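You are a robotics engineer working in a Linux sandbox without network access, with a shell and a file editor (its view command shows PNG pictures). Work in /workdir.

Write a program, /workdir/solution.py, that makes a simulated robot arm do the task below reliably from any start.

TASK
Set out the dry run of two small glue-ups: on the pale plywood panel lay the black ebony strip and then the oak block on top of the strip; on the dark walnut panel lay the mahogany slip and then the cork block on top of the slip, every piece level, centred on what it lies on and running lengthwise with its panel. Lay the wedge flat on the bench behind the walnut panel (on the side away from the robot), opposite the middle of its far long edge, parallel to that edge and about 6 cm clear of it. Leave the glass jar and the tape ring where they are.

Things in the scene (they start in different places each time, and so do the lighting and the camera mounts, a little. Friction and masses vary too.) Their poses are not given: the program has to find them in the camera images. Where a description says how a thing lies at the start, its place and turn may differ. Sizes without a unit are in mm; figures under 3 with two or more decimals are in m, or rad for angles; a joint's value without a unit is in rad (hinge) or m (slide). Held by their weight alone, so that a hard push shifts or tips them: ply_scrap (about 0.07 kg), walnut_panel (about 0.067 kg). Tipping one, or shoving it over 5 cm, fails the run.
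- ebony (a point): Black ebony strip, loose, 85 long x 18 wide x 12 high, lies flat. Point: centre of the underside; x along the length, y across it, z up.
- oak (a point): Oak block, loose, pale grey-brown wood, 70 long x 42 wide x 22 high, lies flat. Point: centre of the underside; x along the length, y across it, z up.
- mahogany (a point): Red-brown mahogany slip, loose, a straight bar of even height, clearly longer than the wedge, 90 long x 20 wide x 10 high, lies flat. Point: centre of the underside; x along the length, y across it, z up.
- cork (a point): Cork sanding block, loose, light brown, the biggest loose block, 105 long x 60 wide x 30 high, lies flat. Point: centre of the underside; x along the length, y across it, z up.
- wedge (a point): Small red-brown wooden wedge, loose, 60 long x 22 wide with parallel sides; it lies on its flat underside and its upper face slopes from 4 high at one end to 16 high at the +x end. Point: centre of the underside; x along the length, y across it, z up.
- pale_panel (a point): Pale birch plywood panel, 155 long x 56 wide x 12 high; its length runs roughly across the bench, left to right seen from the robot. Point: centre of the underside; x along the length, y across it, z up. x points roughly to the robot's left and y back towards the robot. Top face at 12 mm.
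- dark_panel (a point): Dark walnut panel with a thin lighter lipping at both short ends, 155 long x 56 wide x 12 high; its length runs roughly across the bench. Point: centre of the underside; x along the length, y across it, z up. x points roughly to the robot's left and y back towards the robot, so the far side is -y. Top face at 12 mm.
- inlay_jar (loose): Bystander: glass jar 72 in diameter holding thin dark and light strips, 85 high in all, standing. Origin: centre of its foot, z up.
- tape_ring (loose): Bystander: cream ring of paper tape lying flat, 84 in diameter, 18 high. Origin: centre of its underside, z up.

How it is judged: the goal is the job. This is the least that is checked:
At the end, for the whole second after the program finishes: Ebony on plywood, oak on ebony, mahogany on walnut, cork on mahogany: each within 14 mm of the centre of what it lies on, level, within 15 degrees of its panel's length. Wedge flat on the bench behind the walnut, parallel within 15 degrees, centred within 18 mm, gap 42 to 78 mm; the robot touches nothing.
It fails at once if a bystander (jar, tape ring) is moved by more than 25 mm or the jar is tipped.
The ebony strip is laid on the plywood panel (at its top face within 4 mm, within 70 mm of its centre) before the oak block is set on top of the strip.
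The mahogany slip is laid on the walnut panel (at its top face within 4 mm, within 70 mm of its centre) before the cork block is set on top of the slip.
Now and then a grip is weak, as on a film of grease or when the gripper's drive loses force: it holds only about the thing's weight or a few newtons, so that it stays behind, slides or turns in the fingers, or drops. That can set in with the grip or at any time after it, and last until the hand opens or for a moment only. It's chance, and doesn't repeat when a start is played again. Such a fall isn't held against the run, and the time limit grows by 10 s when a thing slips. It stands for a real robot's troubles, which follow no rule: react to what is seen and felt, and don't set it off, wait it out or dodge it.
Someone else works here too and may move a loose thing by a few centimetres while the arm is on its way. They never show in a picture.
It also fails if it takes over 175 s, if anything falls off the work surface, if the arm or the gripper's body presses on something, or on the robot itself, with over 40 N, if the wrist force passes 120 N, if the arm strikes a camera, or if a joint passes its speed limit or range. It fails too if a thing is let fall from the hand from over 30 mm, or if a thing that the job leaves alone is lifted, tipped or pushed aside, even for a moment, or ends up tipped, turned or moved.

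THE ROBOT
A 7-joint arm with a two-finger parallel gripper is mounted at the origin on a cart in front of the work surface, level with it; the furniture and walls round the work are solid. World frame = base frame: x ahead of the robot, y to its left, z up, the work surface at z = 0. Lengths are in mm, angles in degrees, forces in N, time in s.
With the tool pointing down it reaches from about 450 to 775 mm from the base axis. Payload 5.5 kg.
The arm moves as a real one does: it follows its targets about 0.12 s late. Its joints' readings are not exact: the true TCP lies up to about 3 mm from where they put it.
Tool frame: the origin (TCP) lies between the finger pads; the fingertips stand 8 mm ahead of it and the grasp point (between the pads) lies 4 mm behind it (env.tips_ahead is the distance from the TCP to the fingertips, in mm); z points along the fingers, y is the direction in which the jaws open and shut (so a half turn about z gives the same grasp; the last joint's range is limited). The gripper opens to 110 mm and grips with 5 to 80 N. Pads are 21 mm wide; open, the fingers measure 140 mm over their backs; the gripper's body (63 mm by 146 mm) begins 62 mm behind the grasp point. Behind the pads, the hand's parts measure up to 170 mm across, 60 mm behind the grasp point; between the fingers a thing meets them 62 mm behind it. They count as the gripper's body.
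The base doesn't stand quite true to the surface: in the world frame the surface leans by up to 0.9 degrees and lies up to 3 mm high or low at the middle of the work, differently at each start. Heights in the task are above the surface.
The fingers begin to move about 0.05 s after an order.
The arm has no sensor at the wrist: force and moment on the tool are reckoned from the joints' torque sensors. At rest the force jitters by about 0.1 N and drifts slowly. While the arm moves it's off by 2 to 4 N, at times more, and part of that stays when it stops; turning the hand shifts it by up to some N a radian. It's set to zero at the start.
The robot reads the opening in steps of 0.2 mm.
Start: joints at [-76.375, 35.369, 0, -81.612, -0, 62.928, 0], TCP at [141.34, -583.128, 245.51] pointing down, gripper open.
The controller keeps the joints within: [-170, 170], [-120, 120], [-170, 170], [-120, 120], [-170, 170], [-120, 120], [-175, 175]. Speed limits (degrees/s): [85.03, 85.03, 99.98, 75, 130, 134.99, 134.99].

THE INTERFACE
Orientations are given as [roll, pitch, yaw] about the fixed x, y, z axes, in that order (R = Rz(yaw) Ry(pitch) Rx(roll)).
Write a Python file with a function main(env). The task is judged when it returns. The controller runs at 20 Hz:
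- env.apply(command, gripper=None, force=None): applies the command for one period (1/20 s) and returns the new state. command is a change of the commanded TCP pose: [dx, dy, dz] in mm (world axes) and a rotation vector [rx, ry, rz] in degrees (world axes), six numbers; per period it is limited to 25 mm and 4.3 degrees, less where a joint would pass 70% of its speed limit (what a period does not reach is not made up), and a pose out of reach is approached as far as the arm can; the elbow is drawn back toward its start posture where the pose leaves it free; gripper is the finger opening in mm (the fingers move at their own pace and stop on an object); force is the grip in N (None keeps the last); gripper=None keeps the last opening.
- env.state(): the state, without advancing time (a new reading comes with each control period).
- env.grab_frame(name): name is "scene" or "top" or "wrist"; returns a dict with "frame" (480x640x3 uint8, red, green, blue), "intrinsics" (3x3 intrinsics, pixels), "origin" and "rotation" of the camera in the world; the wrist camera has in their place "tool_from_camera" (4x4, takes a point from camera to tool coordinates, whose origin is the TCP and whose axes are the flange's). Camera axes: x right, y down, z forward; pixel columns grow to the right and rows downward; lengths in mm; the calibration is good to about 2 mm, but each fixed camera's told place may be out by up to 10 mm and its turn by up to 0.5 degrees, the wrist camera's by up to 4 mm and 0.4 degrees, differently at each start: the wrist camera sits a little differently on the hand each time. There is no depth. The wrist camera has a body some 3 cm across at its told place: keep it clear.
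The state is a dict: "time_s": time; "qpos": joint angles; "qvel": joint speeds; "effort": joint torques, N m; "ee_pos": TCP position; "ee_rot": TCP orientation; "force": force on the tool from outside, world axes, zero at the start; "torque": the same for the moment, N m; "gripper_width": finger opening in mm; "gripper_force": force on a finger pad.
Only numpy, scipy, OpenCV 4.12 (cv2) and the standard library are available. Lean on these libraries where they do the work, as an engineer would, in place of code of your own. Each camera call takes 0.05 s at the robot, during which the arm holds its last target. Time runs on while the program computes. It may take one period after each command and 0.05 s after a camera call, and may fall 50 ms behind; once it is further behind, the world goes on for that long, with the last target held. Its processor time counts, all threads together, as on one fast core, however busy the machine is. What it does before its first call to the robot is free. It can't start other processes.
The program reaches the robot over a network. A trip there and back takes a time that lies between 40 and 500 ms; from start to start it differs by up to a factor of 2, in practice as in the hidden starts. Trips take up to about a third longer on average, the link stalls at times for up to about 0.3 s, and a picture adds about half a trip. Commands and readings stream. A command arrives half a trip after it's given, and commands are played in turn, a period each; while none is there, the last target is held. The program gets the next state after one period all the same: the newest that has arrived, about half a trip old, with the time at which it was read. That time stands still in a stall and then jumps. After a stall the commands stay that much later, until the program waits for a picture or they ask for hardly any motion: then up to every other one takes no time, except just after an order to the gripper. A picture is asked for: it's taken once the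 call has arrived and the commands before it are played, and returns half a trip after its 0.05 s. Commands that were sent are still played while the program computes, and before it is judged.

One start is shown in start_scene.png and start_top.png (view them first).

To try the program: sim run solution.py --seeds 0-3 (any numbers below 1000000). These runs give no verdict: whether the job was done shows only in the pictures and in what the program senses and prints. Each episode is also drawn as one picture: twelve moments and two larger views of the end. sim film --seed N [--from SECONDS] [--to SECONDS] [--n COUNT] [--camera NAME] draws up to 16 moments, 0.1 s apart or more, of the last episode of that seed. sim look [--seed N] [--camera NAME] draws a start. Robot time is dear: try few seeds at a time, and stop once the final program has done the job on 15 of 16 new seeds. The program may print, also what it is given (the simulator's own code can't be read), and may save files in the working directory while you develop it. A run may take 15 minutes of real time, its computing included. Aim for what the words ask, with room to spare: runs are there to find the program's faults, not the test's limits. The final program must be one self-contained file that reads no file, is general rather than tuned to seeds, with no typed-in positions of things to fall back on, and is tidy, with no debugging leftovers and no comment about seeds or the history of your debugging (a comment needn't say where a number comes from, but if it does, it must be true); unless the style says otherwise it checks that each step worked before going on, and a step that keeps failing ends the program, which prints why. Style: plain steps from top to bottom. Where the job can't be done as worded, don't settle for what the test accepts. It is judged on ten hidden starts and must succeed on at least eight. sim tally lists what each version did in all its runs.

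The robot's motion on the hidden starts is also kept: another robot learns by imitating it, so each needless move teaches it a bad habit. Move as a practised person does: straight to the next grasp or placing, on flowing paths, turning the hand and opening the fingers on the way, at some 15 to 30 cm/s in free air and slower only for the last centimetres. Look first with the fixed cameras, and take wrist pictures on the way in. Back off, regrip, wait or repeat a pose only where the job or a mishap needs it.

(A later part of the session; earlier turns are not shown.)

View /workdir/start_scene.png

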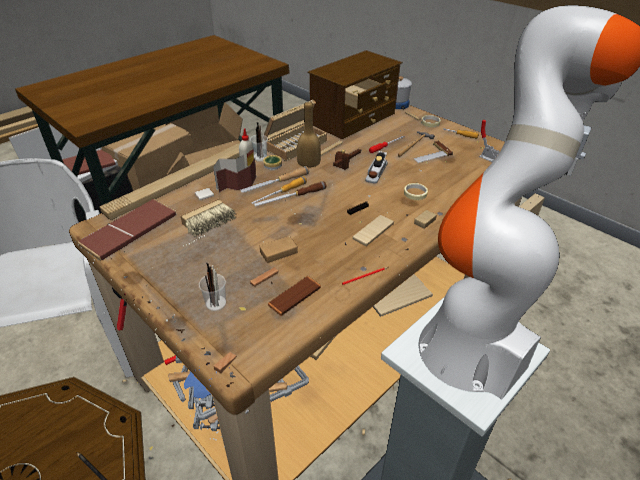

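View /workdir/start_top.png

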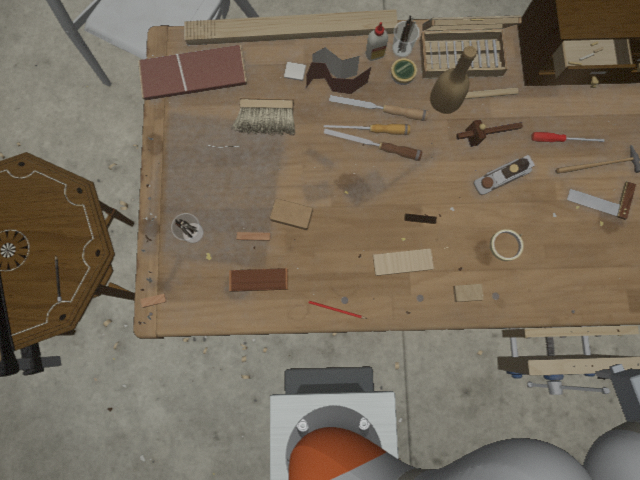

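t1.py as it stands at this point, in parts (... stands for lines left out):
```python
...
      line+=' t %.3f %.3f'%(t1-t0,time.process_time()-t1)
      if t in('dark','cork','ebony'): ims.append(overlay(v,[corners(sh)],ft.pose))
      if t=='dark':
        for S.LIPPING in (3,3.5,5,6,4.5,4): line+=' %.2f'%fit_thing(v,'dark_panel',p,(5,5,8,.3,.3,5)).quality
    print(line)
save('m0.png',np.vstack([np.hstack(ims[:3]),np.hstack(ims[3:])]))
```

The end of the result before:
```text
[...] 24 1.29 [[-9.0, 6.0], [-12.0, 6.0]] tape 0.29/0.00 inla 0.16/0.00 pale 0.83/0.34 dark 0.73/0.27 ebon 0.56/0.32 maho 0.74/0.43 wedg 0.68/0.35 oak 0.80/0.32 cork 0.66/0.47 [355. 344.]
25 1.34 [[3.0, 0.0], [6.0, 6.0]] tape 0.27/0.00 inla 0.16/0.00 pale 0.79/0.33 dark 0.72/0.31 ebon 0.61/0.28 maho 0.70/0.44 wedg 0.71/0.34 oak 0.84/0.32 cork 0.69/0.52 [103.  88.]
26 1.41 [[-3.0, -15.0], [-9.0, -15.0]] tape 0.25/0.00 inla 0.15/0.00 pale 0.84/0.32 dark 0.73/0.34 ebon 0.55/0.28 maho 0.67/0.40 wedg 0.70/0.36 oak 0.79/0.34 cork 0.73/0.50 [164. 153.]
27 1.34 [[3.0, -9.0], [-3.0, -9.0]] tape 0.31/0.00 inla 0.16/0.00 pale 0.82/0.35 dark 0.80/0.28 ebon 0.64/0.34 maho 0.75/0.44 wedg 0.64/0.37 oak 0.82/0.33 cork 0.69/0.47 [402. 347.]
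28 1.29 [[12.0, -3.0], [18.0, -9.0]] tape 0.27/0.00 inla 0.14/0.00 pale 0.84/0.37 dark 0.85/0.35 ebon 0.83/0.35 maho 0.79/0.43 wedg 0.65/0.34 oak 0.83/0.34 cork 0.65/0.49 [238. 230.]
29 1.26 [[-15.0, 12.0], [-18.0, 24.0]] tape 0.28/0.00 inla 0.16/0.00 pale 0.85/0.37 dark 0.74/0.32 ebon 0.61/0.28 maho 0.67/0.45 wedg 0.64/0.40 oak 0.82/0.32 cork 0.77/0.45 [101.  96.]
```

View /workdir/m1.png

View /workdir/m0.png

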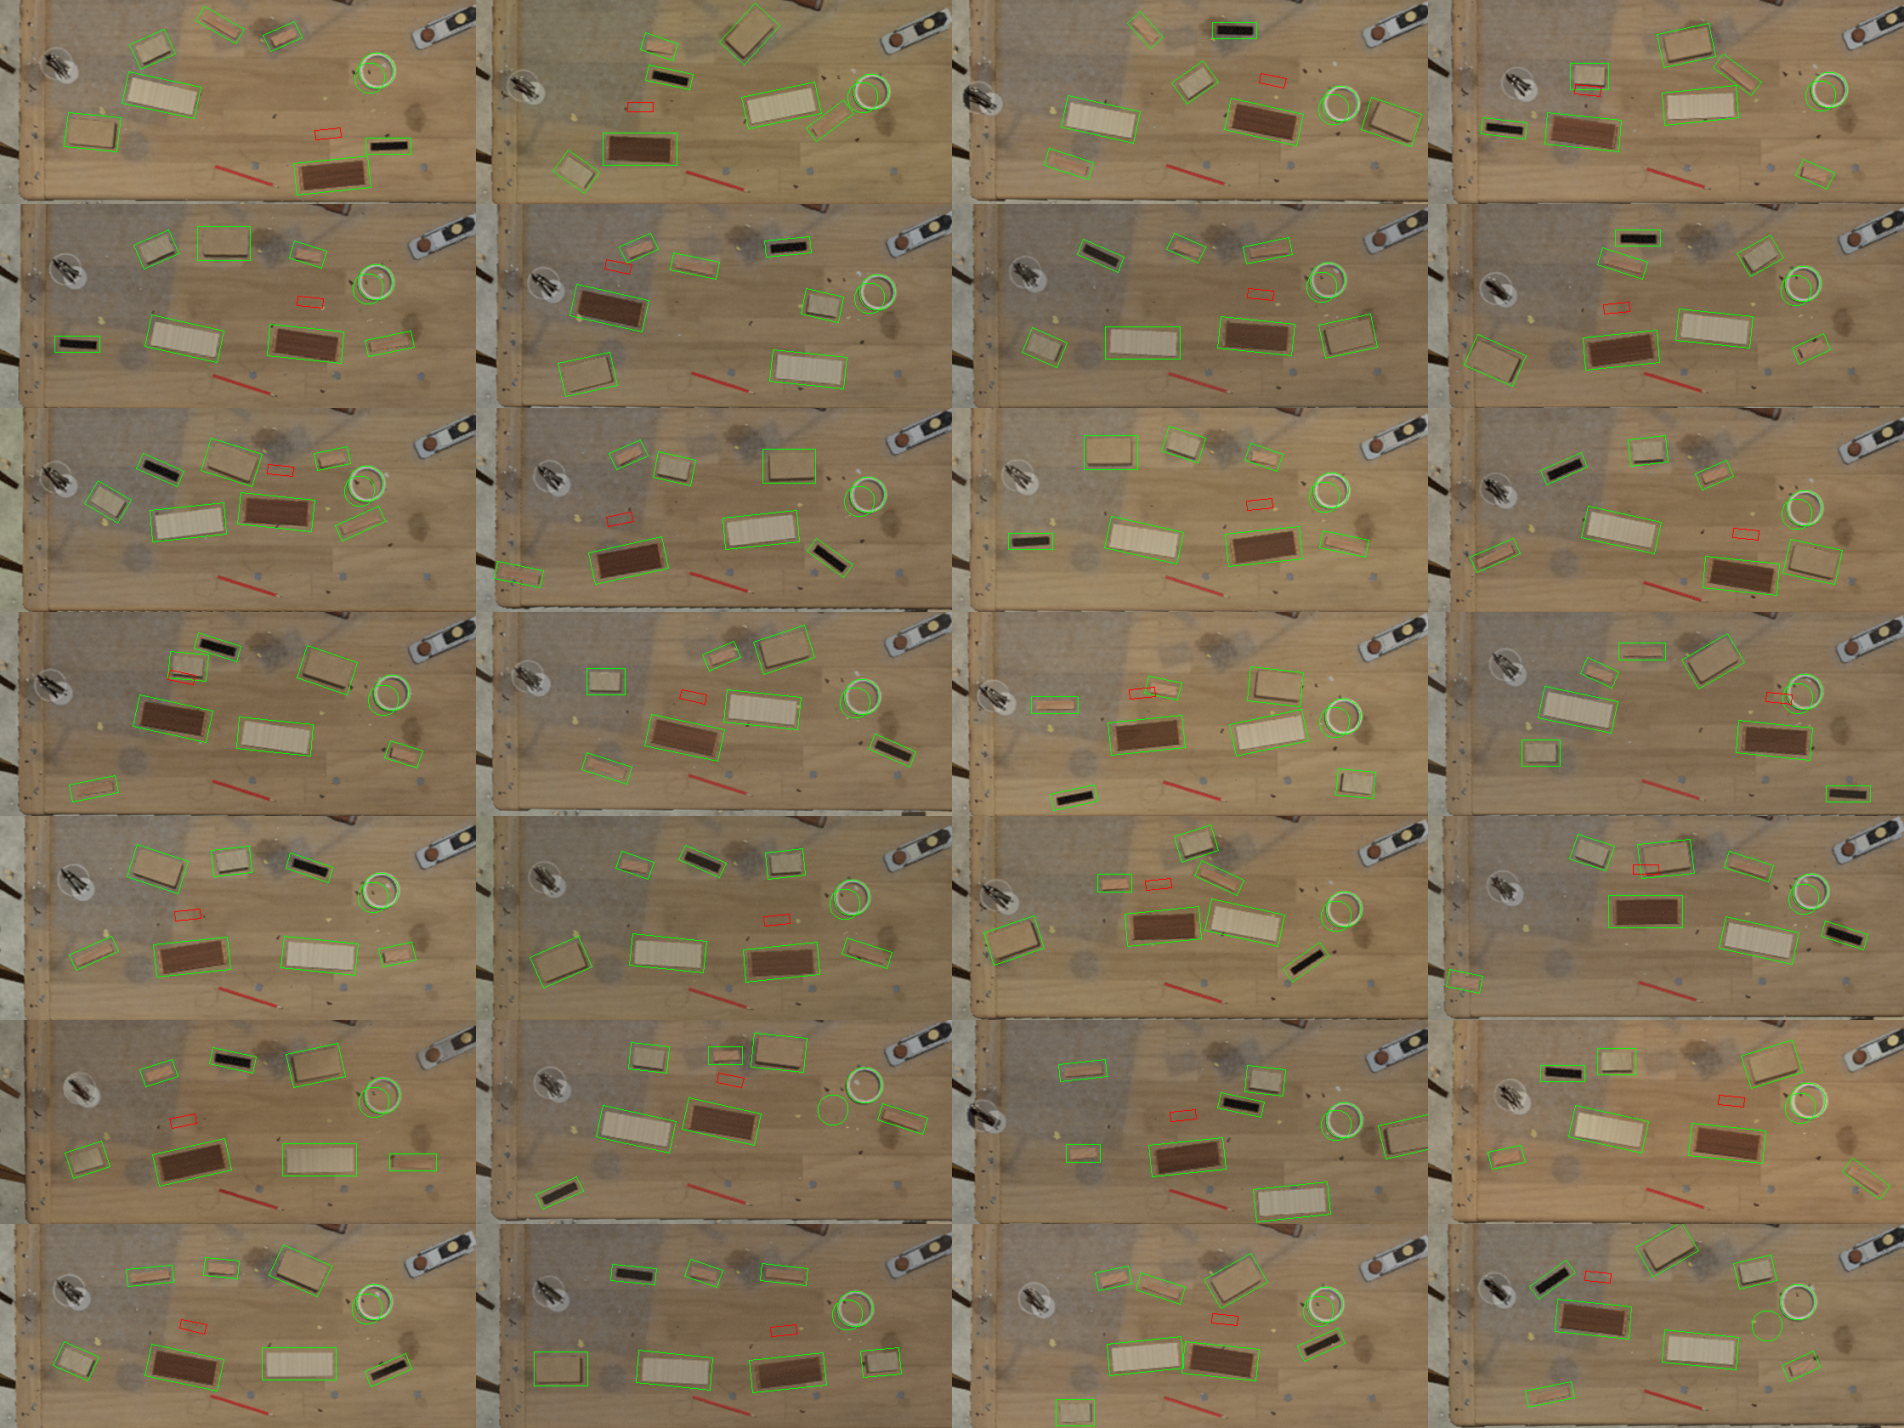

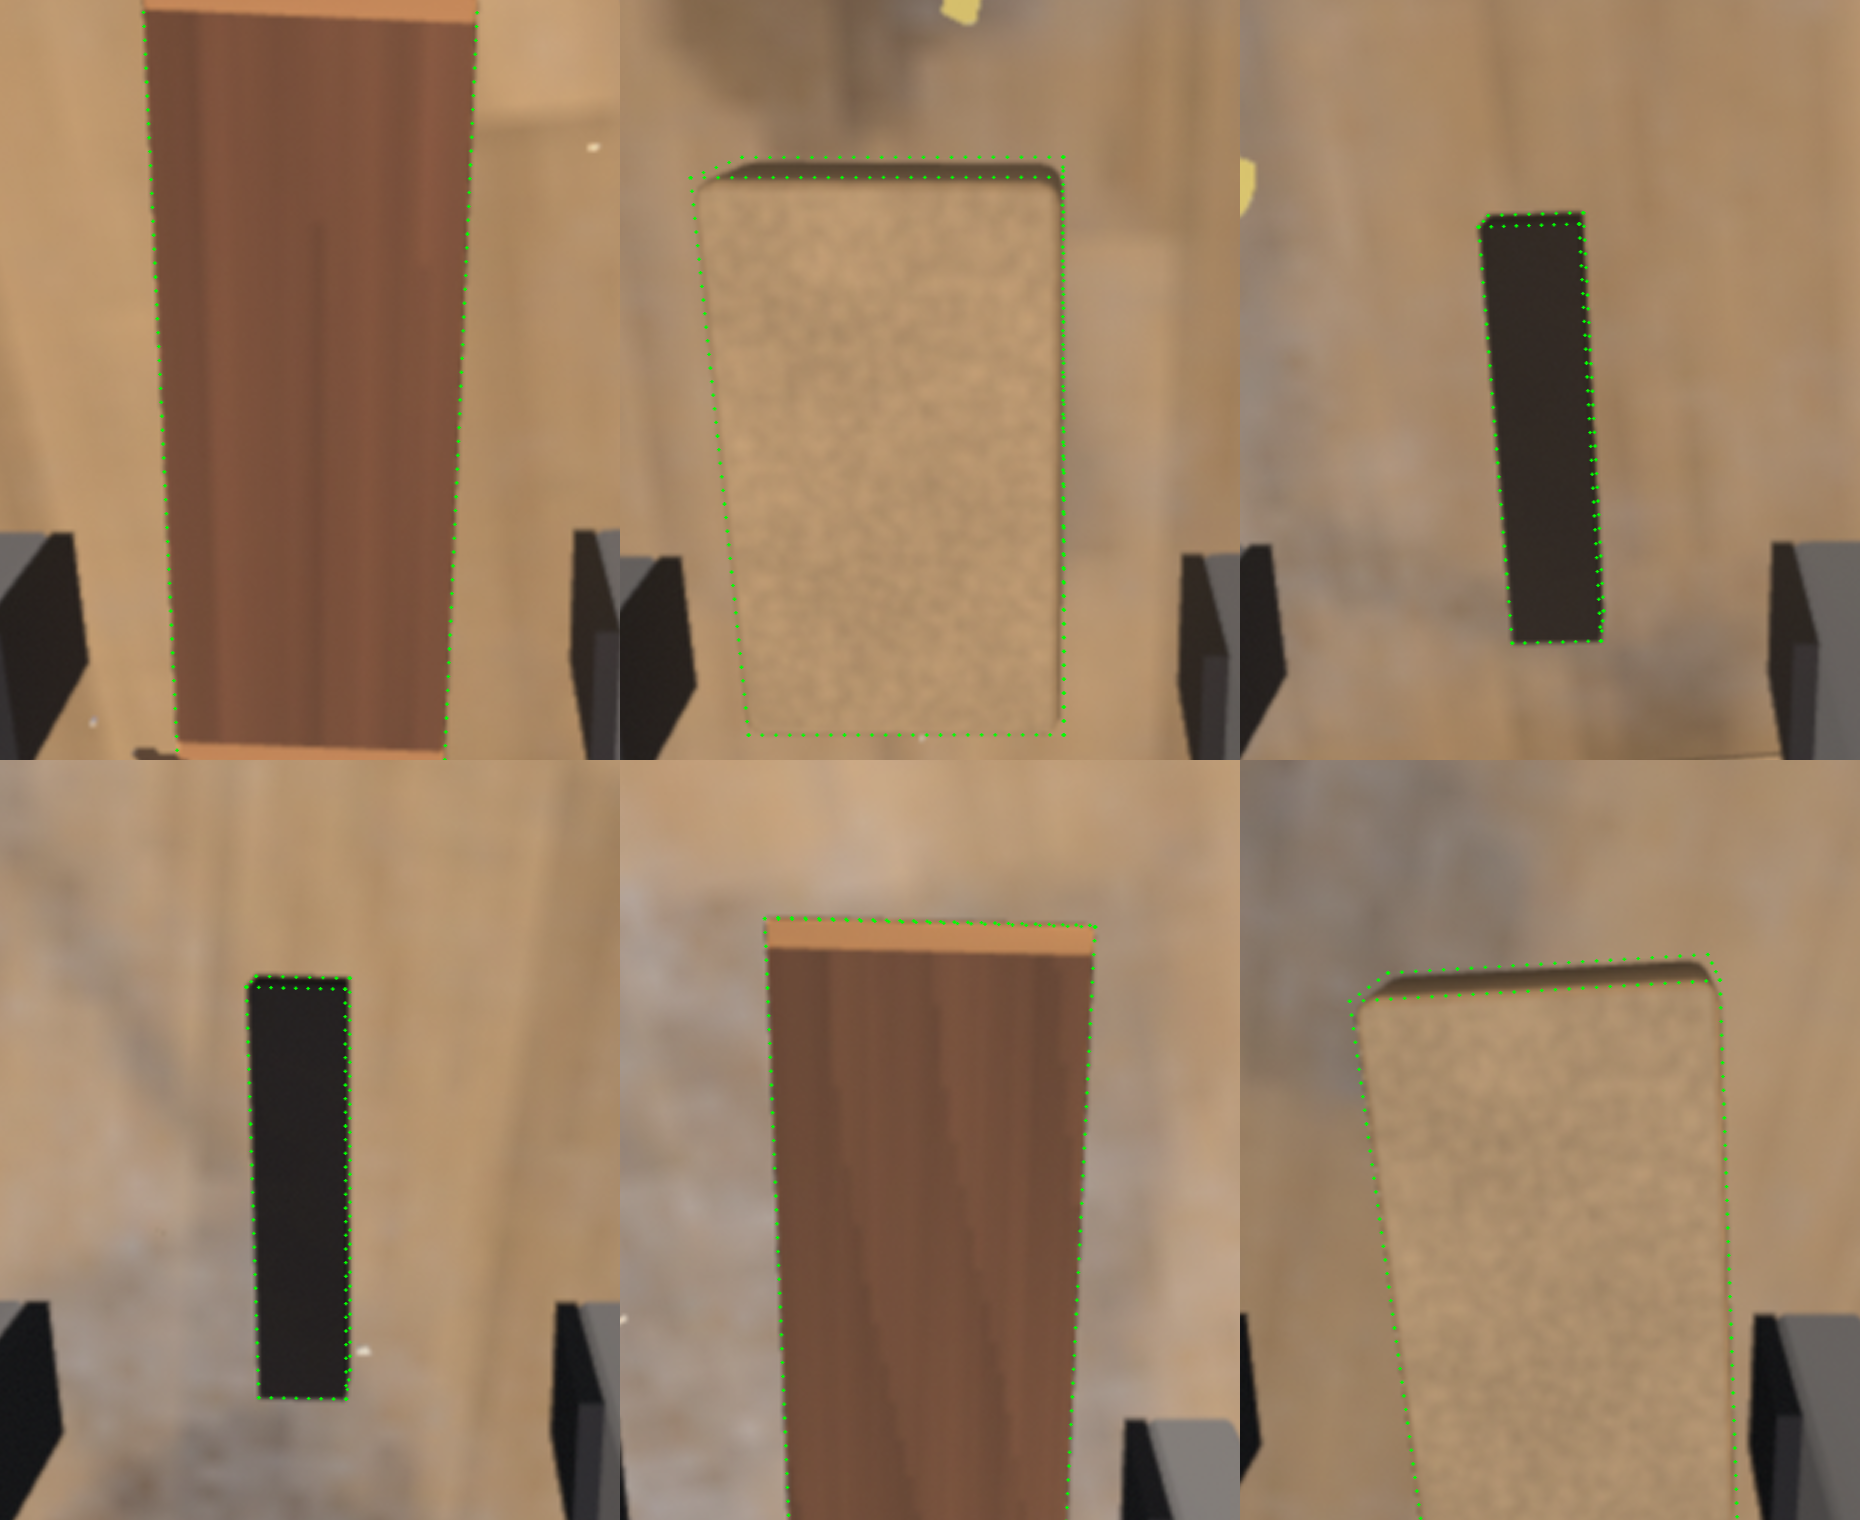

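```bash
cd /workdir; python3 - <<'E'
s=open('part1.py').read()
def rep(a,b):
    global s
    assert a in s,a
    s=s.replace(a,b)
rep('''    """The end points of those edges of a box that can be seen from `eye`."""''','''    """The edges of a box that can be seen from `eye`: (one end, other end, shading).

    Side faces are dark, so towards the top face's middle the picture brightens over
    their upper edge (shading 1) and mostly darkens over their lower edge (-0.5).
    """''')
rep('''    return solid[pairs[count == 1] if outline_only else pairs]''','''    if outline_only:
        return [(*solid[pair], 0) for pair in pairs[count == 1]]
    upper_ends = np.sum(pairs % 2, axis=1)
    shading = 1.0 * ((upper_ends == 2) & (count == 2)) - 0.5 * (upper_ends == 0)
    return [(*solid[pair], shade) for pair, shade in zip(pairs, shading)]''')
rep("def nearest_edges(view, pixels, normals, reach):","def nearest_edges(view, pixels, normals, shading, reach):")
rep('''    change = np.linalg.norm(change, axis=2)''','''    against = np.clip(-np.sign(change[:, 1:-1, 0]) * shading[:, None], 0, 0.9)
    change = np.linalg.norm(change, axis=2)''')
rep("((here >= before) & (here > after))","((here >= before) & (here > after)) * (1 - against)")
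i=s.index("        edges = np.vstack([visible");j=s.index("        pixels = view.project(transform(current, points))")
s=s[:i]+'''        points, normals, shading = edge_points(view, solids, current, outline_only)
'''+s[j:]
rep("        eye = transform(np.linalg.inv(current), view.camera[:3, 3])\n","")
rep("        points, normals, pixels = points[usable], normals[usable], pixels[usable]\n","        points, normals, pixels = points[usable], normals[usable], pixels[usable]\n")
rep("nearest_edges(view, pixels, normals, reach)\n        nudged","nearest_edges(view, pixels, normals, shading[usable], reach)\n        nudged")
rep('''Fit = namedtuple''','''def edge_points(view, solids, where, outline_only):
    """Points along the visible edges, with their inward normals in the picture and their shading."""
    eye = transform(np.linalg.inv(where), view.camera[:3, 3])
    rows = []
    for solid in solids:
        for a, b, shading in visible_edges(solid, eye, outline_only):
            first, last, middle = view.project(transform(where, [a, b, solid[1::2].mean(axis=0)]))
            size = np.linalg.norm(last - first)
            if size > 7:
                normal = (last - first)[::-1] * (1, -1) / size
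                normal *= np.copysign(1, normal @ (middle - first))
                shares = np.linspace(3 / size, 1 - 3 / size, int(np.clip(size / 4, 2, 14)))
                rows.append(np.c_[a + np.outer(shares, b - a), np.tile((*normal, shading), (len(shares), 1))])
    rows = np.vstack(rows)
    return rows[:, :3], rows[:, 3:5], rows[:, 5]


Fit = namedtuple''')
rep("LIPPING = 4 ","LIPPING = 5 ")
rep("CORK_ROUNDING = 0.9","CORK_ROUNDING = 1.1")
rep("[cv2.dilate(layer, np.ones((5, 5))) for layer in votes]","[np.maximum(cv2.dilate(layer, np.ones((7, 7))), 0.3) for layer in votes]")
rep('''0.2 * np.float32([1.5, 1, 1]) * np.abs(np.float32(shape.tone)) \\
        + np.float32(0.05 * abs(shape.tone[0]))''','''np.abs(np.float32(shape.tone)) @ TONE_SPREAD''')
rep("SUM = np.ones","TONE_SPREAD = np.float32([(0.35, 0.05, 0.05), (0, 0.2, 0), (0, 0, 0.2)])   # far tones vary more\nSUM = np.ones")
open('part1.py','w').write(s)
d=open('dev.py').read()
d=d.replace("np.vstack([S.visible_edges(s,eye,outline) for s in solids])","np.array([e[:2] for s in solids for e in S.visible_edges(s,eye,outline)])")
open('dev.py','w').write(d)
E
sed -i 's/(3,3.5,5,6,4.5,4)/(4.5,5.5,5)/' t1.py; OMP_NUM_THREADS=1 python3 t1.py
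cat > part2.py <<'E'


# ---------------------------------------------------------------- the arm

PERIOD = 0.05
FAST, CAREFUL, SLOW = 280, 170, 60                   # mm/s
JOINT_RATES = np.array([50, 50, 46, 80, 82])         # degrees/s, of joints 1, 2, 4, 6 and 7
TURN_RATE = 78
WRIST_RANGE = 166
GRIP, LIGHT_GRIP = 20, 7


def tool_pose(spot):
    """A spot is the TCP's x, y, z with the hand's yaw and its pitch away from straight down."""
    return pose(spot[:3], (180, spot[4], spot[3]))


def azimuth(point):
    return np.degrees(np.arctan2(point[1], point[0]))


def joint_angles(spots):
    """Joints 1, 2, 4, 6 and 7 with the hand pointing down and the elbow up; good enough for pacing."""
    out, up = np.hypot(spots[:, 0], spots[:, 1]), spots[:, 2] - 85
    half_bend = np.arccos(np.minimum(np.hypot(out, up) / 820, 0.99))
    shoulder = np.arctan2(out, up) - half_bend
    base = azimuth(spots.T)
    return np.c_[base, np.degrees([shoulder, 2 * half_bend, shoulder + 2 * half_bend]).T, base - spots[:, 3]]


def route(start, end):
    """Closely spaced spots on a straight line, bowed out where it would pass too near the base."""
    spots = np.linspace(start, end, 25)
    radius = np.hypot(spots[:, 0], spots[:, 1])
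    least = np.linspace(min(radius[0], REACH[0] + 20), min(radius[-1], REACH[0] + 20), len(spots))
    spots[:, :2] *= np.maximum(least / radius, 1)[:, None]
    return spots


class Arm:
    def __init__(self, env):
        self.env = env
        self.state = env.state()
        self.spot = self.measured_spot(180 + azimuth(self.state["ee_pos"]))
        self.parked = self.spot.copy()
        self.mount, self.mount_quality = None, 0.0

    def measured_spot(self, near_yaw):
        _, pitch, yaw = self.state["ee_rot"]
        return np.r_[self.state["ee_pos"], near_yaw + (yaw - near_yaw + 180) % 360 - 180, pitch]

    @property
    def opening(self):
        return self.state["gripper_width"]

    @property
    def tool(self):
        return pose(self.state["ee_pos"], self.state["ee_rot"])

    def step(self, spot, opening=None, force=None):
        turn = Rotation.from_matrix(tool_pose(spot)[:3, :3] @ tool_pose(self.spot)[:3, :3].T)
        command = np.r_[spot[:3] - self.spot[:3], turn.as_rotvec(degrees=True)]
        self.state = self.env.apply(command, gripper=opening, force=force)
        self.spot = spot

    def fingers(self, opening, force, periods):
        self.step(self.spot, opening, force)
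        for _ in range(periods - 1):
            self.step(self.spot)

    def move(self, legs, opening=None, from_leg=0, force=None, stop=lambda: False):
        """One smooth motion through legs of (spot, speed).

        The fingers get their order as leg `from_leg` begins.  If `stop` comes true
        the arm brakes and the result is False.
        """
        spots, times, starts = [self.spot], [0.0], []
        for end, speed in legs:
            starts.append(times[-1])
            line = route(spots[-1], end)
            steps = np.abs(np.diff(line, axis=0))
            needs = np.c_[np.linalg.norm(steps[:, :3], axis=1) / speed,
                          np.hypot(steps[:, 3], steps[:, 4]) / TURN_RATE,
                          np.abs(np.diff(joint_angles(line), axis=0)) / JOINT_RATES]
            spots.extend(line[1:])
            times.extend(times[-1] + np.cumsum(needs.max(axis=1) + 1e-6))
        window = np.hanning(9)[1:-1]
        lead = len(window) // 2
        clock = np.arange(1 - lead, np.ceil(times[-1] / PERIOD) + lead + 1) * PERIOD
        path = np.transpose([np.interp(clock, times, column) for column in np.transpose(spots)])
        path = convolve1d(path, window / window.sum(), axis=0, mode="nearest")
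        order_at = np.searchsorted(clock, starts[from_leg])
        for index, spot in enumerate(path):
            pace = spot - self.spot
            self.step(spot, *((opening, force) if index == order_at else ()))
            if stop():
                for share in (0.75, 0.5, 0.25) if index < len(path) - 4 else ():
                    self.step(self.spot + share * pace)
                return False
        return True

    def yaw_for(self, point, line):
        """The yaw along a line, at a point, that needs the least turning of the wrist."""
        now = self.spot[3] - azimuth(self.spot)
        yaws = line + 180.0 * np.arange(-3, 4)
        yaws = yaws[np.abs(yaws - azimuth(point) - 180) < WRIST_RANGE]
        return yaws[np.abs(yaws - azimuth(point) - now).argmin()]

    def look(self, empty):
        """A wrist picture, with the hand's own parts marked as hidden."""
        shot = self.env.grab_frame("wrist")
        self.state = self.env.state()
        if np.abs(self.state["qvel"]).max() < 0.5:
            self.spot = self.measured_spot(self.spot[3])
        if empty and self.mount_quality < 0.9:
            mount, quality = calibrate_mount(shot, self.opening)
            if quality > self.mount_quality:
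                self.mount, self.mount_quality = mount, quality
        if self.mount_quality < 0.6:
            raise Failure("the wrist camera cannot make out the finger pads")
        view = View(shot, self.tool @ self.mount)
        for part in hand_parts(self.opening):
            view.hide(transform(self.tool, part))
        return view


def hand_parts(opening):
    """Boxes round the two fingers and the gripper's body, in the tool frame."""
    fingers = [box((-PAD[0] / 2, y, -BODY_BEHIND), (PAD[0] / 2, y + FINGER_THICKNESS, TIPS))
               for y in (opening / 2, -opening / 2 - FINGER_THICKNESS)]
    x, y = BODY[0] / 2, max(BODY[1], opening + 60) / 2
    return fingers + [box((-x, -y, -BODY_BEHIND - 25), (x, y, -BODY_BEHIND))]


# ---------------------------------------------------------------- what lies where

LEVEL = (5, 5, 8, 0.3, 0.3, 5)       # doubts for a thing lying flat
ASKEW = (8, 8, 12, 12, 12, 8)        # and for one that may lean on something
FOUND = 0.5                          # the least quality of a fit to act on


def solid_of(name, where):
    """Points whose hull holds a thing, in the world."""
    if name in SHAPES:
        return transform(where, corners(SHAPES[name]))
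    angles = np.linspace(0, 2 * np.pi, 24, endpoint=False)
    size = ROUNDS[name]
    return transform(where, [(size.radius * np.cos(a), size.radius * np.sin(a), z)
                             for a in angles for z in (0, size.height)])


def footprint(points):
    return cv2.convexHull(np.float32(points[:, :2]))[:, 0]


def gap_between(a, b):
    """The distance between two footprints, negative where they overlap."""
    overlap = cv2.intersectConvexConvex(a, b)[0]
    if overlap > 0:
        return -np.sqrt(overlap)
    return min(-cv2.pointPolygonTest(outline, (float(x), float(y)), True)
               for outline, points in ((a, b), (b, a)) for x, y in points)


class Bench:
    """What is known of the things on the bench and of the bench's own height."""

    def __init__(self):
        self.poses = {}
        self.rough = {}          # places from the fixed cameras that the wrist has not bettered yet
        self.errors = []         # how far off such places turned out to be
        self.levels = []         # (x, y, z) of the surface under measured things
        self.laid = set()
        self.top = None

    def surface(self, point):
        """The surface's height at a point: a plane through the measurements, held level while they are few."""
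        def terms(x, y):
            return np.array([2.5, 0.008 * (x - 550), 0.008 * y])
        if not self.levels:
            return 0.0
        rows = np.array([terms(x, y) for x, y, _ in self.levels])
        heights = np.array(self.levels)[:, 2]
        return terms(*point[:2]) @ np.linalg.solve(rows.T @ rows + 0.5 * np.eye(3), rows.T @ heights)

    def survey(self, env, names):
        """Finds the named things with the fixed cameras."""
        shots = [env.grab_frame(camera) for camera in ("top", "scene")]
        views = [View(shot, pose(shot["origin"], shot["rotation"])) for shot in shots]
        for view in views:
            view.tone -= np.median(view.plan(WORK_AREA * (1, 0.7) + [(60, 0), (-60, 0)], 0, 8)[0], axis=(0, 1))
        self.top = View(shots[0], views[0].camera)
        self.top.tone = views[0].tone
        seen = [[search([view], SHAPES[name], WORK_AREA, 0, headings=np.arange(66, 115, 6), step=3)[0][:3, 3]
                 for name in ("pale_panel", "dark_panel")] for view in views]
        shifts = [shift for shift in np.subtract(*seen) if np.linalg.norm(shift) < 50]
        if shifts:
            views[1].camera[:3, 3] += np.mean(shifts, axis=0)
        taken = [footprint(solid_of(name, where)) for name, where in self.poses.items()
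                 if name not in names and name in SUPPORT]
        for name in names:
            if name in ROUNDS:
                where, score = search_round(views, ROUNDS[name], WORK_AREA, 0)
            else:
                where, score = search(views, SHAPES[name], WORK_AREA, 0, taken, step=3)
            if score < (0.03 if name in ROUNDS else 0.35):
                raise Failure(f"the fixed cameras do not show the {name}")
            self.rough[name] = where
            taken.append(footprint(solid_of(name, where)))
            if name != "inlay_jar":
                for view in views:
                    view.hide(solid_of(name, where))
        self.correct_rough()

    def correct_rough(self):
        error = np.median(self.errors, axis=0) if self.errors else np.zeros(2)
        for name, where in self.rough.items():
            self.poses[name] = pose((*error, self.surface(where[:3, 3]))) @ where

    def note(self, name, where):
        """Takes in a pose measured with the wrist camera."""
        if name in self.rough:
            error = where[:2, 3] - self.rough.pop(name)[:2, 3]
            if np.linalg.norm(error) < 25:
                self.errors.append(error)
            if name in SHAPES and abs(where[2, 3] - self.surface(where[:3, 3])) < 11:
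                self.levels.append(where[:3, 3])
        self.poses[name] = where
        self.correct_rough()

    def match_tone(self, view, centre):
        """Refers a wrist picture's tones to the bench's, by comparing it with the top picture."""
        area = around(centre, 160)
        (tone, clear), (reference, _) = view.plan(area, 0, 8), self.top.plan(area, 0, 8)
        view.tone -= np.median((tone - reference)[clear > 0], axis=0)

    def measure(self, view, name, span, doubt=LEVEL, lifts=(0,)):
        """The best fit of a thing within `span` of where it was, lying `lifts` above the bench."""
        shape, was = SHAPES[name], self.poses[name]
        lookalike = {"wedge": "mahogany", "mahogany": "wedge"}.get(name)
        taken = [footprint(solid_of(lookalike, self.poses[lookalike]))] if lookalike else []
        headings = np.arange(0, 180, 5) if span > 30 else heading(was) + np.arange(-10, 11, 5)
        fits = []
        for lift in lifts:
            start, score = search([view], shape, around(was[:3, 3], span), self.surface(was[:3, 3]) + lift,
                                  taken, headings, step=2)
            if score > 0.25:
                fits += [fit_thing(view, name, start @ pose(rpy=(0, 0, turn)), doubt)
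                         for turn in ((0, 180) if shape.rise else (0,))]
        return max(fits, key=lambda fit: fit.quality * min(1, 0.5 + fit.seen), default=Fit(was, 0.0, 0.0))

    def measure_neighbours(self, view, point, but):
        """Betters the rough places of things that the fingers will come near."""
        for name in [name for name in self.rough if name not in but and name != "inlay_jar"]:
            was = self.poses[name]
            if gap_between(footprint(solid_of(name, was)), footprint(box(point - 30, point + 30))) > 35:
                continue
            if name in ROUNDS:
                where, score = search_round([view], ROUNDS[name], around(was[:3, 3], 20), was[2, 3], step=1.5)
                if score > 0.12:
                    self.note(name, where)
            else:
                fit = self.measure(view, name, 24)
                if fit.quality > 0.7 and fit.seen > 0.6:
                    self.note(name, fit.pose)

    def room_for(self, parts, but):
        """The least sideways gap between solids and the things that stand higher than their underside."""
        gaps = [50.0]
        for name, where in self.poses.items():
            if name not in but:
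                thing = solid_of(name, where)
                margin = 8 if name == "inlay_jar" else 0
                gaps += [gap_between(footprint(part), footprint(thing)) - margin for part in parts
                         if part[:, 2].min() < thing[:, 2].max() + 1
                         and np.linalg.norm(part.mean(axis=0)[:2] - where[:2, 3]) < 190]
        return min(gaps)

    def safe_height(self, start, end, below, but):
        """The TCP height at which the hand, with `below` mm under the TCP, clears all on its way."""
        way = route(start, end)[:, :2]
        height = max(self.surface(start), self.surface(end)) + below + 25
        for name, where in self.poses.items():
            if name not in but:
                thing = solid_of(name, where)
                distance = np.linalg.norm(way[:, None] - thing[:, :2], axis=2).min()
                if distance < (60 if name == "inlay_jar" else 85):
                    height = max(height, thing[:, 2].max() + below + 18)
                elif distance < 110:
                    height = max(height, thing[:, 2].max() - BODY_BEHIND + 18)
        return height

    def goal(self, name):
        """Where a piece belongs."""
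        if name == "wedge":
            return self.wedge_goal(*self.wedge_offset())
        support = SUPPORT[name]
        x, y, z = self.poses[support][:3, 3]
        return pose((x, y, z + SHAPES[support].height), (0, 0, heading(self.poses[support])))

    def wedge_goal(self, along=0, gap=WEDGE_GAP):
        panel = self.poses["dark_panel"]
        line = 90 + off_line(heading(panel) - 90)
        apart = (SHAPES["dark_panel"].width + SHAPES["wedge"].width) / 2 + gap
        goal = pose(panel[:3, 3], (0, 0, line)) @ pose((along, -apart, 0))
        goal[2, 3] = self.surface(goal[:3, 3])
        return goal

    def wedge_offset(self):
        """The wedge's offset from the panel's middle and its gap: as asked, unless a bystander is in the way."""
        def cost(offset):
            goal = self.wedge_goal(*offset)
            parts = [transform(goal @ pose((0, 0, TIPS + 3), (180, 0, 0)), part) for part in hand_parts(32)]
            room = self.room_for(parts + [solid_of("wedge", goal)], but=SHAPES)
            return 10 * max(4 - room, 0) + np.hypot(offset[0], 0.7 * (offset[1] - WEDGE_GAP))
        if cost((0, WEDGE_GAP)) == 0:
            return 0, WEDGE_GAP
        return min(itertools.product(range(-15, 16, 3), range(WEDGE_GAP - 15, WEDGE_GAP + 16, 5)), key=cost)

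    def in_place(self, name):
        where, goal = self.poses[name], self.goal(name)
        along, across, up = np.abs(transform(np.linalg.inv(goal), where[:3, 3]))
        return (along < 6 and across < 4.5 and up < 5 and tilt(where) < 5
                and abs(off_line(heading(where) - heading(goal))) < 6)


# ---------------------------------------------------------------- the steps

HOVER = 68               # the TCP's height over a piece's top for the wrist picture
TIP_CLEARANCE = 3        # fingertips over what a piece lies on
LET_GO = 0.6             # a piece's underside over its support when the fingers open
TRIES = 5

Grasp = namedtuple("Grasp", "spot width opening")


def travel(arm, bench, end, below=TIPS, but=(), **options):
    """Rises clear of everything on the way and goes over to `end`, all in one motion."""
    safe = bench.safe_height(arm.spot, end, below, but)
    legs = []
    if arm.spot[2] < safe:
        legs.append((np.r_[arm.spot[:2], safe, arm.spot[3:]], CAREFUL))
    from_leg = len(legs)
    if end[2] < safe:
        legs.append((np.r_[end[:2], safe, end[3:]], FAST))
    return arm.move(legs + [(end, FAST)], from_leg=from_leg, **options)


def descend(arm, end, aligned_at, **options):
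    """Comes down on `end`: over it by `aligned_at` mm above, and slowly for the last bit."""
    above = min(aligned_at, arm.spot[2] - end[2])
    return arm.move([(end + (0, 0, above, 0, 0), CAREFUL), (end + (0, 0, min(above, 7), 0, 0), CAREFUL),
                     (end, SLOW)], **options)


def next_piece(arm, bench):
    """The first piece of the shortest order in which the rest can be laid."""
    rest = [name for name in (*SUPPORT, "wedge") if name not in bench.laid]
    needs = {name: {SUPPORT.get(name, "mahogany")} for name in rest}
    goals = {name: bench.poses[SUPPORT.get(SUPPORT[name], SUPPORT[name])] for name in SUPPORT}
    goals["wedge"] = bench.wedge_goal()
    for name in set(rest) - {"wedge"}:
        if "wedge" in rest and gap_between(footprint(solid_of(name, bench.poses[name])),
                                           footprint(solid_of("wedge", goals["wedge"]))) < 45:
            needs["wedge"].add(name)

    def length(order):
        if any(needs[name] & set(order[i:]) for i, name in enumerate(order)):
            return np.inf
        stops = [arm.spot[:2]] + [p[:2, 3] for name in order for p in (bench.poses[name], goals[name])]
        return np.linalg.norm(np.diff(stops, axis=0), axis=1).sum()
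    return min(itertools.permutations(rest), key=length)[0]


def look_at(arm, bench, name, height, span, fallen):
    """Goes over where a piece is thought to be and measures it."""
    shape, was = SHAPES[name], bench.poses[name]
    x, y, z = was[:3, 3]
    over = np.array([x, y, z + shape.height + height, arm.yaw_for((x, y), heading(was)), 0])
    travel(arm, bench, over, opening=shape.width + 38)
    view = arm.look(empty=True)
    bench.match_tone(view, over)
    fit = bench.measure(view, name, span, lifts=(0, 12, 23) if fallen else (0,))
    if fallen and fit.quality < 0.8:
        leaning = bench.measure(view, name, span, ASKEW, lifts=(5, 15))
        fit = leaning if leaning.quality > fit.quality + 0.08 else fit
    return view, fit


def find(arm, bench, name, fallen):
    """Ends over a piece with its pose well measured, looking further afield if it is not where it was."""
    view, fit = look_at(arm, bench, name, HOVER, 66, fallen)
    if fit.quality < FOUND:
        print(f"{name}: not where it was, looking from higher up")
        view, fit = look_at(arm, bench, name, HOVER + 90, 130, fallen)
    if fit.quality < FOUND:
        print(f"{name}: lost, asking the fixed cameras")
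        travel(arm, bench, arm.parked)
        bench.survey(arm.env, [name])
        view, fit = look_at(arm, bench, name, HOVER, 66, fallen)
    off_centre = np.linalg.norm(fit.pose[:2, 3] - arm.spot[:2]) > 25
    too_high = arm.spot[2] - fit.pose[2, 3] > HOVER + 70
    if fit.quality >= FOUND and (too_high or off_centre and fit.seen < 0.9):
        bench.poses[name] = fit.pose
        view, fit = look_at(arm, bench, name, HOVER, 36, fallen)
    if fit.quality < FOUND:
        return False
    bench.note(name, fit.pose)
    bench.measure_neighbours(view, fit.pose[:3, 3], but=[name])
    return True


def choose_grasp(arm, bench, name):
    """The grasp nearest the piece's middle, across it if possible, that leaves the hand room."""
    shape, where = SHAPES[name], bench.poses[name]
    lowest = max(TIP_CLEARANCE, shape.height - 17)
    depths = [lowest] + ([14.5] if lowest < 14.5 < shape.height - 7 else [])
    shifts = sorted(np.arange(-25, 26, 5.0) * shape.length / 90, key=abs)
    options = [(0, shift, tips, slack) for shift in shifts for tips in depths for slack in (16, 9)]
    if shape.length < 100:
        options += [(90, 0, lowest, slack) for slack in (16, 9)]
    best, best_room = None, -np.inf
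    for turn, shift, tips, slack in options:
        width = shape.length if turn else shape.width
        point = transform(where, (shift, 0, shape.height / 2))
        rolled = shape.width / 2 * abs(where[2, 1])
        z = point[2] - shape.height / 2 + min(rolled, shape.height / 4) + tips + TIPS
        spot = np.array([*point[:2], z, arm.yaw_for(point, heading(where) + turn), 0])
        opening = min(width + slack + shape.height * abs(where[2, 1]), 110)
        parts = [transform(tool_pose(spot), part) for part in hand_parts(opening)]
        room = bench.room_for(parts, but=[name])
        if room > best_room + 0.5:
            best, best_room = Grasp(spot, width, opening), room
        if room > 3:
            break
    return best if best_room > 0 else None


def pick_up(arm, bench, name, grasp):
    """Closes the fingers on a piece and returns its pose in the hand."""
    descend(arm, grasp.spot, SHAPES[name].height + 12, opening=grasp.opening)
    arm.fingers(0, GRIP, 4)
    held = np.linalg.inv(tool_pose(grasp.spot)) @ bench.poses[name]
    return pose((held[0, 3], 0, held[2, 3]), (180, 0, 90 * np.round(heading(held) / 90)))


def spot_for(arm, goal, held):
    """The hand's spot that brings the held piece to `goal`."""
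    yaw = arm.yaw_for(goal[:3, 3], heading(goal) + 90 * np.round(heading(held) / 90))
    spot = np.array([0, 0, 0, yaw, 0.0])
    spot[:3] = goal[:3, 3] - transform(tool_pose(spot), held[:3, 3]) + (0, 0, LET_GO)
    return spot


def measure_in_hand(view, arm, name, held):
    """The held piece's pose in the hand, where it may have slid or turned about the pads."""
    solids, outline_only = model_of(name)
    solids = [transform(held, solid) for solid in solids]
    fit = fit_best(view, solids, arm.tool, (3, 0.5, 1.5, 0.3, 2, 0.5), outline_only)
    if fit.quality < 0.7:
        loose = (10, 0.5, 8, 0.3, 20, 0.5)
        starts = [arm.tool @ pose((0, 0, drop), (0, pitch, 0)) for drop in (0, 5) for pitch in range(-60, 61, 10)]
        rough = max((fit_edges(view, solids, start, loose, (10, 6, 3), outline_only) for start in starts),
                    key=lambda fit: fit.quality * min(1, 0.5 + fit.seen))
        slipped = fit_best(view, solids, rough.pose, loose, outline_only)
        fit = slipped if slipped.quality > fit.quality + 0.1 else fit
    return np.linalg.inv(arm.tool) @ fit.pose @ held if fit.quality > 0.4 else held


def levelled(held):
    """The pose in the hand that a turned piece pivots to about the pads as it is set down."""
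    pitch = np.degrees(np.arctan2(-held[0, 2], -held[2, 2]))
    pivot = pose((0, 0, TIPS - 5))
    return pivot @ pose(rpy=(0, -pitch, 0)) @ np.linalg.inv(pivot) @ held


def check_support(view, bench, name):
    """Measures what a piece goes on or beside.  False if that is a strip that has left its place."""
    support = SUPPORT.get(name, "dark_panel")
    if support in SUPPORT:
        fit = fit_thing(view, support, bench.poses[support], (1.5, 1.5, 0.5, 0.3, 0.3, 1))
        return fit.quality > 0.4 or fit.seen == 0
    if name == "wedge":
        for other in bench.laid & {"mahogany", "cork"}:
            view.hide(solid_of(other, bench.poses[other]))
    fit = bench.measure(view, support, 60 if support in bench.rough else 24)
    if fit.quality > 0.6 and (support in bench.rough or name != "wedge"):
        bench.note(support, fit.pose)
    if support in bench.rough:
        raise Failure(f"the wrist camera cannot make out the {support}")
    if name == "wedge":
        bench.measure_neighbours(view, bench.wedge_goal()[:3, 3], but=[name])
    return True


def lay(arm, bench, name, grasp):
    """Takes a piece to its place and lets it go.  The bench then knows where it is, or is likely to be."""
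    shape, home = SHAPES[name], bench.poses[name]
    held = pick_up(arm, bench, name, grasp)
    last_held = [tool_pose(grasp.spot)]

    def lost():
        if arm.opening > 0.5 * min(shape.width, shape.height + 4):
            if arm.opening > grasp.width - 2:
                last_held[0] = arm.tool
            return False
        x, y, _ = transform(last_held[0], held[:3, 3])
        bench.poses[name] = pose((x, y, bench.surface((x, y))), (0, 0, heading(last_held[0] @ held)))
        print(f"{name}: slipped out of the fingers")
        return True

    # Carry it over.  A block stops a little beyond its place, so that the strip's end shows.
    over = spot_for(arm, bench.goal(name), held) + (0, 0, 55, 0, 0)
    if SUPPORT.get(name) in SUPPORT:
        over[:3] = transform(tool_pose(over), (shape.length / 2 - 30, 0, 0))
    if not travel(arm, bench, over, below=held[2, 3], but=[name], stop=lost):
        return

    # See how it sits in the hand and where exactly it goes.
    view = arm.look(empty=False)
    if lost():
        return
    bench.match_tone(view, over)
    seen = measure_in_hand(view, arm, name, held)
    view.hide(solid_of(name, arm.tool @ seen))
    held, turned = levelled(seen), tilt(seen) > 4
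    if turned:
        print(f"{name}: turned {tilt(seen):.0f} degrees in the fingers")
    if check_support(view, bench, name):
        goal = bench.goal(name)
    else:
        print(f"{SUPPORT[name]}: no longer in place, putting the {name} back")
        bench.laid.discard(SUPPORT[name])
        goal = home
        over = spot_for(arm, goal, held) + (0, 0, 40, 0, 0)
        if not travel(arm, bench, over, below=held[2, 3], but=[name], stop=lost):
            return

    # Set it down; held lightly, a turned piece pivots level as it lands.
    spot = spot_for(arm, goal, held)
    spot[2] = max(spot[2], goal[2, 3] + TIPS + 1.5)
    if not descend(arm, spot, 22, force=LIGHT_GRIP if turned else None, stop=lost):
        return
    arm.fingers(min(grasp.width + 11, 110), None, 3)

    # Check how it lies.
    view = arm.look(empty=False)
    expected = tool_pose(spot) @ held
    expected[2, 3] = goal[2, 3]
    fit = fit_thing(view, name, expected, (3, 3, 0.5, 2, 1, 3))
    bench.poses[name] = fit.pose if fit.quality > FOUND else expected
    if fit.quality > FOUND and goal is not home and bench.in_place(name):
        bench.laid.add(name)


def do_job(arm, bench):
    bench.survey(arm.env, ["tape_ring", "pale_panel", "dark_panel", "inlay_jar", *list(SHAPES)[2:]])
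    tries = dict.fromkeys((*SUPPORT, "wedge"), 0)
    name = None
    while len(bench.laid) < len(tries):
        if name is None or name in bench.laid or SUPPORT.get(name) in tries.keys() - bench.laid:
            name = next_piece(arm, bench)
        handled = tries[name] > 0
        tries[name] += 1
        if tries[name] > TRIES:
            raise Failure(f"the {name} is still not in place after {TRIES} tries")
        if not find(arm, bench, name, fallen=handled):
            continue
        if handled and SUPPORT.get(name) not in bench.rough and bench.in_place(name):
            bench.laid.add(name)
        else:
            grasp = choose_grasp(arm, bench, name)
            if grasp is None:
                raise Failure(f"there is no room for the fingers round the {name}")
            lay(arm, bench, name, grasp)
        print(f"{name}: {'laid' if name in bench.laid else 'not in place yet'}")
    along, gap = bench.wedge_offset()
    if (along, gap) != (0, WEDGE_GAP):
        print(f"a bystander is in the wedge's way: it lies {abs(along)} mm off the middle, {gap} mm clear")


def main(env):
    arm, bench = Arm(env), Bench()
    try:
        do_job(arm, bench)
        print("done")
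    except Failure as failure:
        print(f"stopped: {failure}")
    arm.move([(arm.spot + (0, 0, 60, 0, 0), CAREFUL)])
E
python3 - <<'E'
s=open('/workdir/part1.py').read()
s=s.replace('''def fit_thing(view, name, start, doubt):
    """Fits a piece or panel by the edges that show on it."""
''','''def model_of(name):
    """The boxes whose edges show on a piece or panel, and whether only their outline does."""
''').replace('''    return fit_best(view, solids, start, doubt, outline_only=name == "ebony")
''','''    return solids, name == "ebony"


def fit_thing(view, name, start, doubt):
    solids, outline_only = model_of(name)
    return fit_best(view, solids, start, doubt, outline_only)
''')
open('/workdir/part1.py','w').write(s)
E
cat part1.py part2.py > solution.py
cat > t2.py <<'E'
from dev import *
import solution as S, time
from solution import *
class Env:
    def __init__(s,d): s.d=d
    def grab_frame(s,n): return s.d[n]
tiles=[]
o=S.search;orr=S.search_round
def sr(*a,**k):
    r=orr(*a,**k);txt.append('%.2f'%r[1]);return r
def se(V,sh,area,b,taken=(),**k):
    global t
    r=o(V,sh,area,b,taken,**k)
    if len(V)>1:
        t0=time.process_time()
        q=footprint(transform(r[0],corners(sh._replace(length=sh.length+50,width=sh.width+30))))
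        txt.append('%.2f/%.2f'%(r[1],o(V,sh,area,b,taken+[q],**k)[1]));t+=time.process_time()-t0
    return r
S.search=se;S.search_round=sr
for s in range(30):
    d=load(s);t=time.process_time();txt=[]
    b=Bench();b.survey(Env(d),["tape_ring", "pale_panel", "dark_panel", "inlay_jar", *list(SHAPES)[2:]]);t=time.process_time()-t
    im=rect(d['top'],12,2,X=(300,780),Y=(-560,560)).copy()
    def draw(q,c=(0,255,0)):cv2.polylines(im,[np.int32(np.c_[(560-q[:,1])/2,(780-q[:,0])/2])],True,c)
    for n,p in b.poses.items(): draw(footprint(solid_of(n,p)))
    a=Arm.__new__(Arm);a.spot=np.array([141,-583,245,103.6,0])
    for n in list(SHAPES)[2:]:
        g=choose_grasp(a,b,n)
        if g is None: txt.append(n+' NONE');continue
        sh=np.linalg.norm(g.spot[:2]-b.poses[n][:2,3])
        if sh>1 or g.opening!=SHAPES[n].width+16: txt.append('%s sh%.0f op%.0f'%(n,sh,g.opening))
    print(s,'%.2f'%t,*txt,b.wedge_offset());tiles.append(im)
save('m1.png',cv2.resize(np.vstack([np.hstack(tiles[5*i:5*i+5]) for i in range(6)]),None,fx=.7,fy=.7,interpolation=cv2.INTER_AREA))
E
OMP_NUM_THREADS=1 python3 t2.py
```

```text
4 start     [ 0.75 -0.46 -3.27] q0.95 0.042
4 mahogany  [ 0.62 -0.29 -3.33] q0.97 0.036 | sc0.76 [ 464.98 -362.42    5.61] 100.2 q0.91 seen1.00 ERR -0.24 t 0.010 0.026
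4 wedge     [ 0.62 -0.29 -3.34] q0.97 0.039 | sc0.69 [ 673.99 -168.24    5.52] 81.5 q0.93 seen1.00 | sc0.69 [ 674.65 -167.59    1.67] -100.9 q0.53 seen1.00 t 0.011 0.052
4 dark      [ 0.62 -0.3  -3.33] q0.97 0.034 | sc0.61 [ 459.34 -161.69    4.91] 81.5 q0.59 seen0.74 t 0.013 0.036 0.77 0.59 0.59
4 cork      [ 0.61 -0.29 -3.34] q0.97 0.039 | sc0.62 [698.54  27.01   4.04] 89.9 q0.67 seen0.82 ERR 1.04 t 0.012 0.031
4 pale      [ 0.61 -0.29 -3.33] q0.97 0.041 | sc0.72 [468.78 121.2    4.38] 78.9 q0.80 seen0.74 ERR 0.18 t 0.013 0.024
4 oak       [ 0.61 -0.3  -3.34] q0.97 0.039 | sc0.62 [684.01 189.51   2.78] 114.0 q0.86 seen1.00 ERR -0.07 t 0.010 0.027
4 ebony     [ 0.62 -0.29 -3.34] q0.97 0.038 | sc0.68 [455.29 377.35   3.67] 85.6 q0.98 seen1.00 t 0.009 0.020
5 start     [ 2.77  1.04 -1.99] q0.94 0.038
5 oak       [ 2.78  0.95 -2.07] q0.97 0.031 | sc0.88 [ 546.15 -254.89   -3.42] 80.3 q0.89 seen1.00 ERR -0.52 t 0.009 0.026
5 pale      [ 2.78  0.96 -2.07] q0.97 0.035 | sc0.72 [ 393.42 -225.39   -2.67] 84.0 q0.93 seen0.68 ERR 0.13 t 0.011 0.021
5 ebony     [ 2.77  0.96 -2.08] q0.97 0.033 | sc0.82 [ 687.63 -174.6    -1.84] 94.8 q0.97 seen1.00 t 0.009 0.020
5 mahogany  [ 2.78  0.96 -2.07] q0.97 0.037 | sc0.76 [635.16  51.24   2.55] 77.5 q0.80 seen1.00 ERR 1.55 t 0.010 0.026
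5 wedge     [ 2.75  0.96 -2.1 ] q0.97 0.035 | sc0.59 [679.25 183.87   4.72] 115.9 q0.79 seen1.00 | sc0.59 [675.98 191.1    3.66] -66.0 q0.47 seen1.00 t 0.009 0.047
5 dark      [ 2.77  0.95 -2.08] q0.97 0.035 | sc0.72 [532.26 248.54   2.59] 76.9 q0.72 seen0.73 t 0.011 0.034 0.66 0.73 0.72
5 cork      [ 2.77  0.96 -2.08] q0.97 0.031 | sc0.34 [374.06 296.91   6.08] 105.2 q0.66 seen0.74 ERR 2.18 t 0.012 0.022
0 0.86 0.25 0.86/0.38 0.87/0.29 0.06 0.73/0.37 0.72/0.43 0.70/0.38 0.78/0.33 0.71/0.48 (0, 60)
1 0.87 0.27 0.83/0.33 0.71/0.32 0.05 0.61/0.36 0.61/0.44 0.67/0.41 0.81/0.32 0.64/0.48 cork NONE (0, 60)
2 0.85 0.24 0.80/0.36 0.79/0.30 0.06 0.61/0.42 0.71/0.45 0.65/0.38 0.78/0.33 0.60/0.56 (0, 60)
3 0.85 0.30 0.78/0.33 0.79/0.30 0.06 0.61/0.38 0.68/0.45 0.63/0.36 0.80/0.33 0.78/0.45 ebony sh0 op101 (0, 60)
4 0.83 0.29 0.85/0.33 0.85/0.32 0.07 0.82/0.34 0.74/0.47 0.69/0.35 0.79/0.32 0.67/0.45 (0, 60)
5 0.78 0.30 0.84/0.35 0.80/0.30 0.09 0.64/0.32 0.72/0.41 0.70/0.36 0.82/0.31 0.71/0.48 (0, 60)
6 0.84 0.28 0.79/0.34 0.75/0.30 0.08 0.73/0.34 0.71/0.45 0.73/0.37 0.81/0.32 0.72/0.45 (0, 60)
7 0.85 0.30 0.86/0.33 0.85/0.32 0.07 0.85/0.36 0.73/0.48 0.63/0.34 0.84/0.33 0.70/0.48 (0, 60)
8 0.83 0.30 0.85/0.39 0.80/0.31 0.07 0.85/0.38 0.71/0.45 0.61/0.39 0.82/0.35 0.69/0.47 (0, 60)
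9 0.82 0.29 0.84/0.33 0.72/0.31 0.08 0.65/0.33 0.73/0.40 0.72/0.37 0.83/0.33 0.70/0.44 (0, 60)
10 0.81 0.26 0.80/0.33 0.81/0.29 0.05 0.79/0.31 0.71/0.44 0.63/0.36 0.77/0.35 0.73/0.46 oak sh0 op86 (0, 60)
11 0.82 0.24 0.86/0.36 0.78/0.30 0.06 0.60/0.34 0.77/0.46 0.64/0.36 0.75/0.34 0.66/0.46 (0, 60)
12 0.86 0.27 0.85/0.34 0.78/0.31 0.09 0.78/0.37 0.75/0.46 0.63/0.35 0.71/0.33 0.66/0.47 (0, 60)
13 0.88 0.28 0.85/0.33 0.79/0.29 0.07 0.56/0.34 0.71/0.39 0.65/0.36 0.83/0.33 0.68/0.47 (0, 60)
14 0.81 0.28 0.81/0.34 0.85/0.37 0.05 0.73/0.34 0.78/0.44 0.67/0.35 0.70/0.32 0.61/0.47 (0, 60)
15 0.79 0.28 0.83/0.46 0.72/0.32 0.08 0.47/0.31 0.73/0.46 0.72/0.38 0.83/0.33 0.74/0.50 (12, 50)
16 0.82 0.31 0.80/0.36 0.74/0.29 0.06 0.65/0.37 0.76/0.44 0.62/0.37 0.79/0.33 0.72/0.48 (0, 60)
17 0.82 0.27 0.82/0.35 0.73/0.28 0.06 0.57/0.32 0.67/0.43 0.71/0.36 0.82/0.32 0.73/0.49 (0, 60)
18 0.81 0.28 0.82/0.34 0.81/0.33 0.06 0.71/0.35 0.74/0.50 0.70/0.37 0.76/0.33 0.74/0.46 cork NONE (0, 60)
19 0.82 0.27 0.87/0.36 0.72/0.30 0.06 0.62/0.33 0.66/0.54 0.65/0.37 0.79/0.35 0.72/0.45 (0, 60)
20 0.74 0.26 0.79/0.35 0.84/0.30 0.05 0.62/0.34 0.65/0.42 0.73/0.34 0.76/0.32 0.69/0.45 (0, 60)
21 0.79 0.29 0.81/0.37 0.76/0.30 0.09 0.57/0.39 0.70/0.42 0.70/0.34 0.79/0.32 0.68/0.47 (0, 60)
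22 0.82 0.29 0.87/0.37 0.82/0.33 0.06 0.75/0.40 0.79/0.44 0.69/0.35 0.85/0.32 0.68/0.48 (0, 60)
23 0.79 0.22 0.81/0.40 0.85/0.29 0.06 0.65/0.36 0.58/0.52 0.70/0.35 0.77/0.35 0.59/0.46 (0, 60)
24 0.82 0.29 0.83/0.34 0.74/0.30 0.09 0.56/0.33 0.74/0.46 0.68/0.36 0.80/0.32 0.66/0.46 (0, 60)
25 0.86 0.27 0.79/0.35 0.72/0.31 0.05 0.61/0.36 0.70/0.45 0.71/0.36 0.83/0.32 0.71/0.53 (0, 60)
26 0.77 0.25 0.85/0.33 0.73/0.33 0.06 0.55/0.35 0.67/0.42 0.70/0.39 0.80/0.34 0.73/0.44 (0, 60)
27 0.80 0.31 0.83/0.35 0.79/0.30 0.07 0.64/0.34 0.75/0.45 0.64/0.37 0.82/0.32 0.69/0.47 (0, 60)
28 0.86 0.27 0.85/0.37 0.85/0.35 0.06 0.83/0.35 0.79/0.44 0.65/0.35 0.83/0.33 0.57/0.49 (0, 60)
29 0.83 0.28 0.85/0.38 0.73/0.32 0.06 0.62/0.34 0.67/0.46 0.63/0.43 0.82/0.32 0.77/0.44 (0, 60)
```

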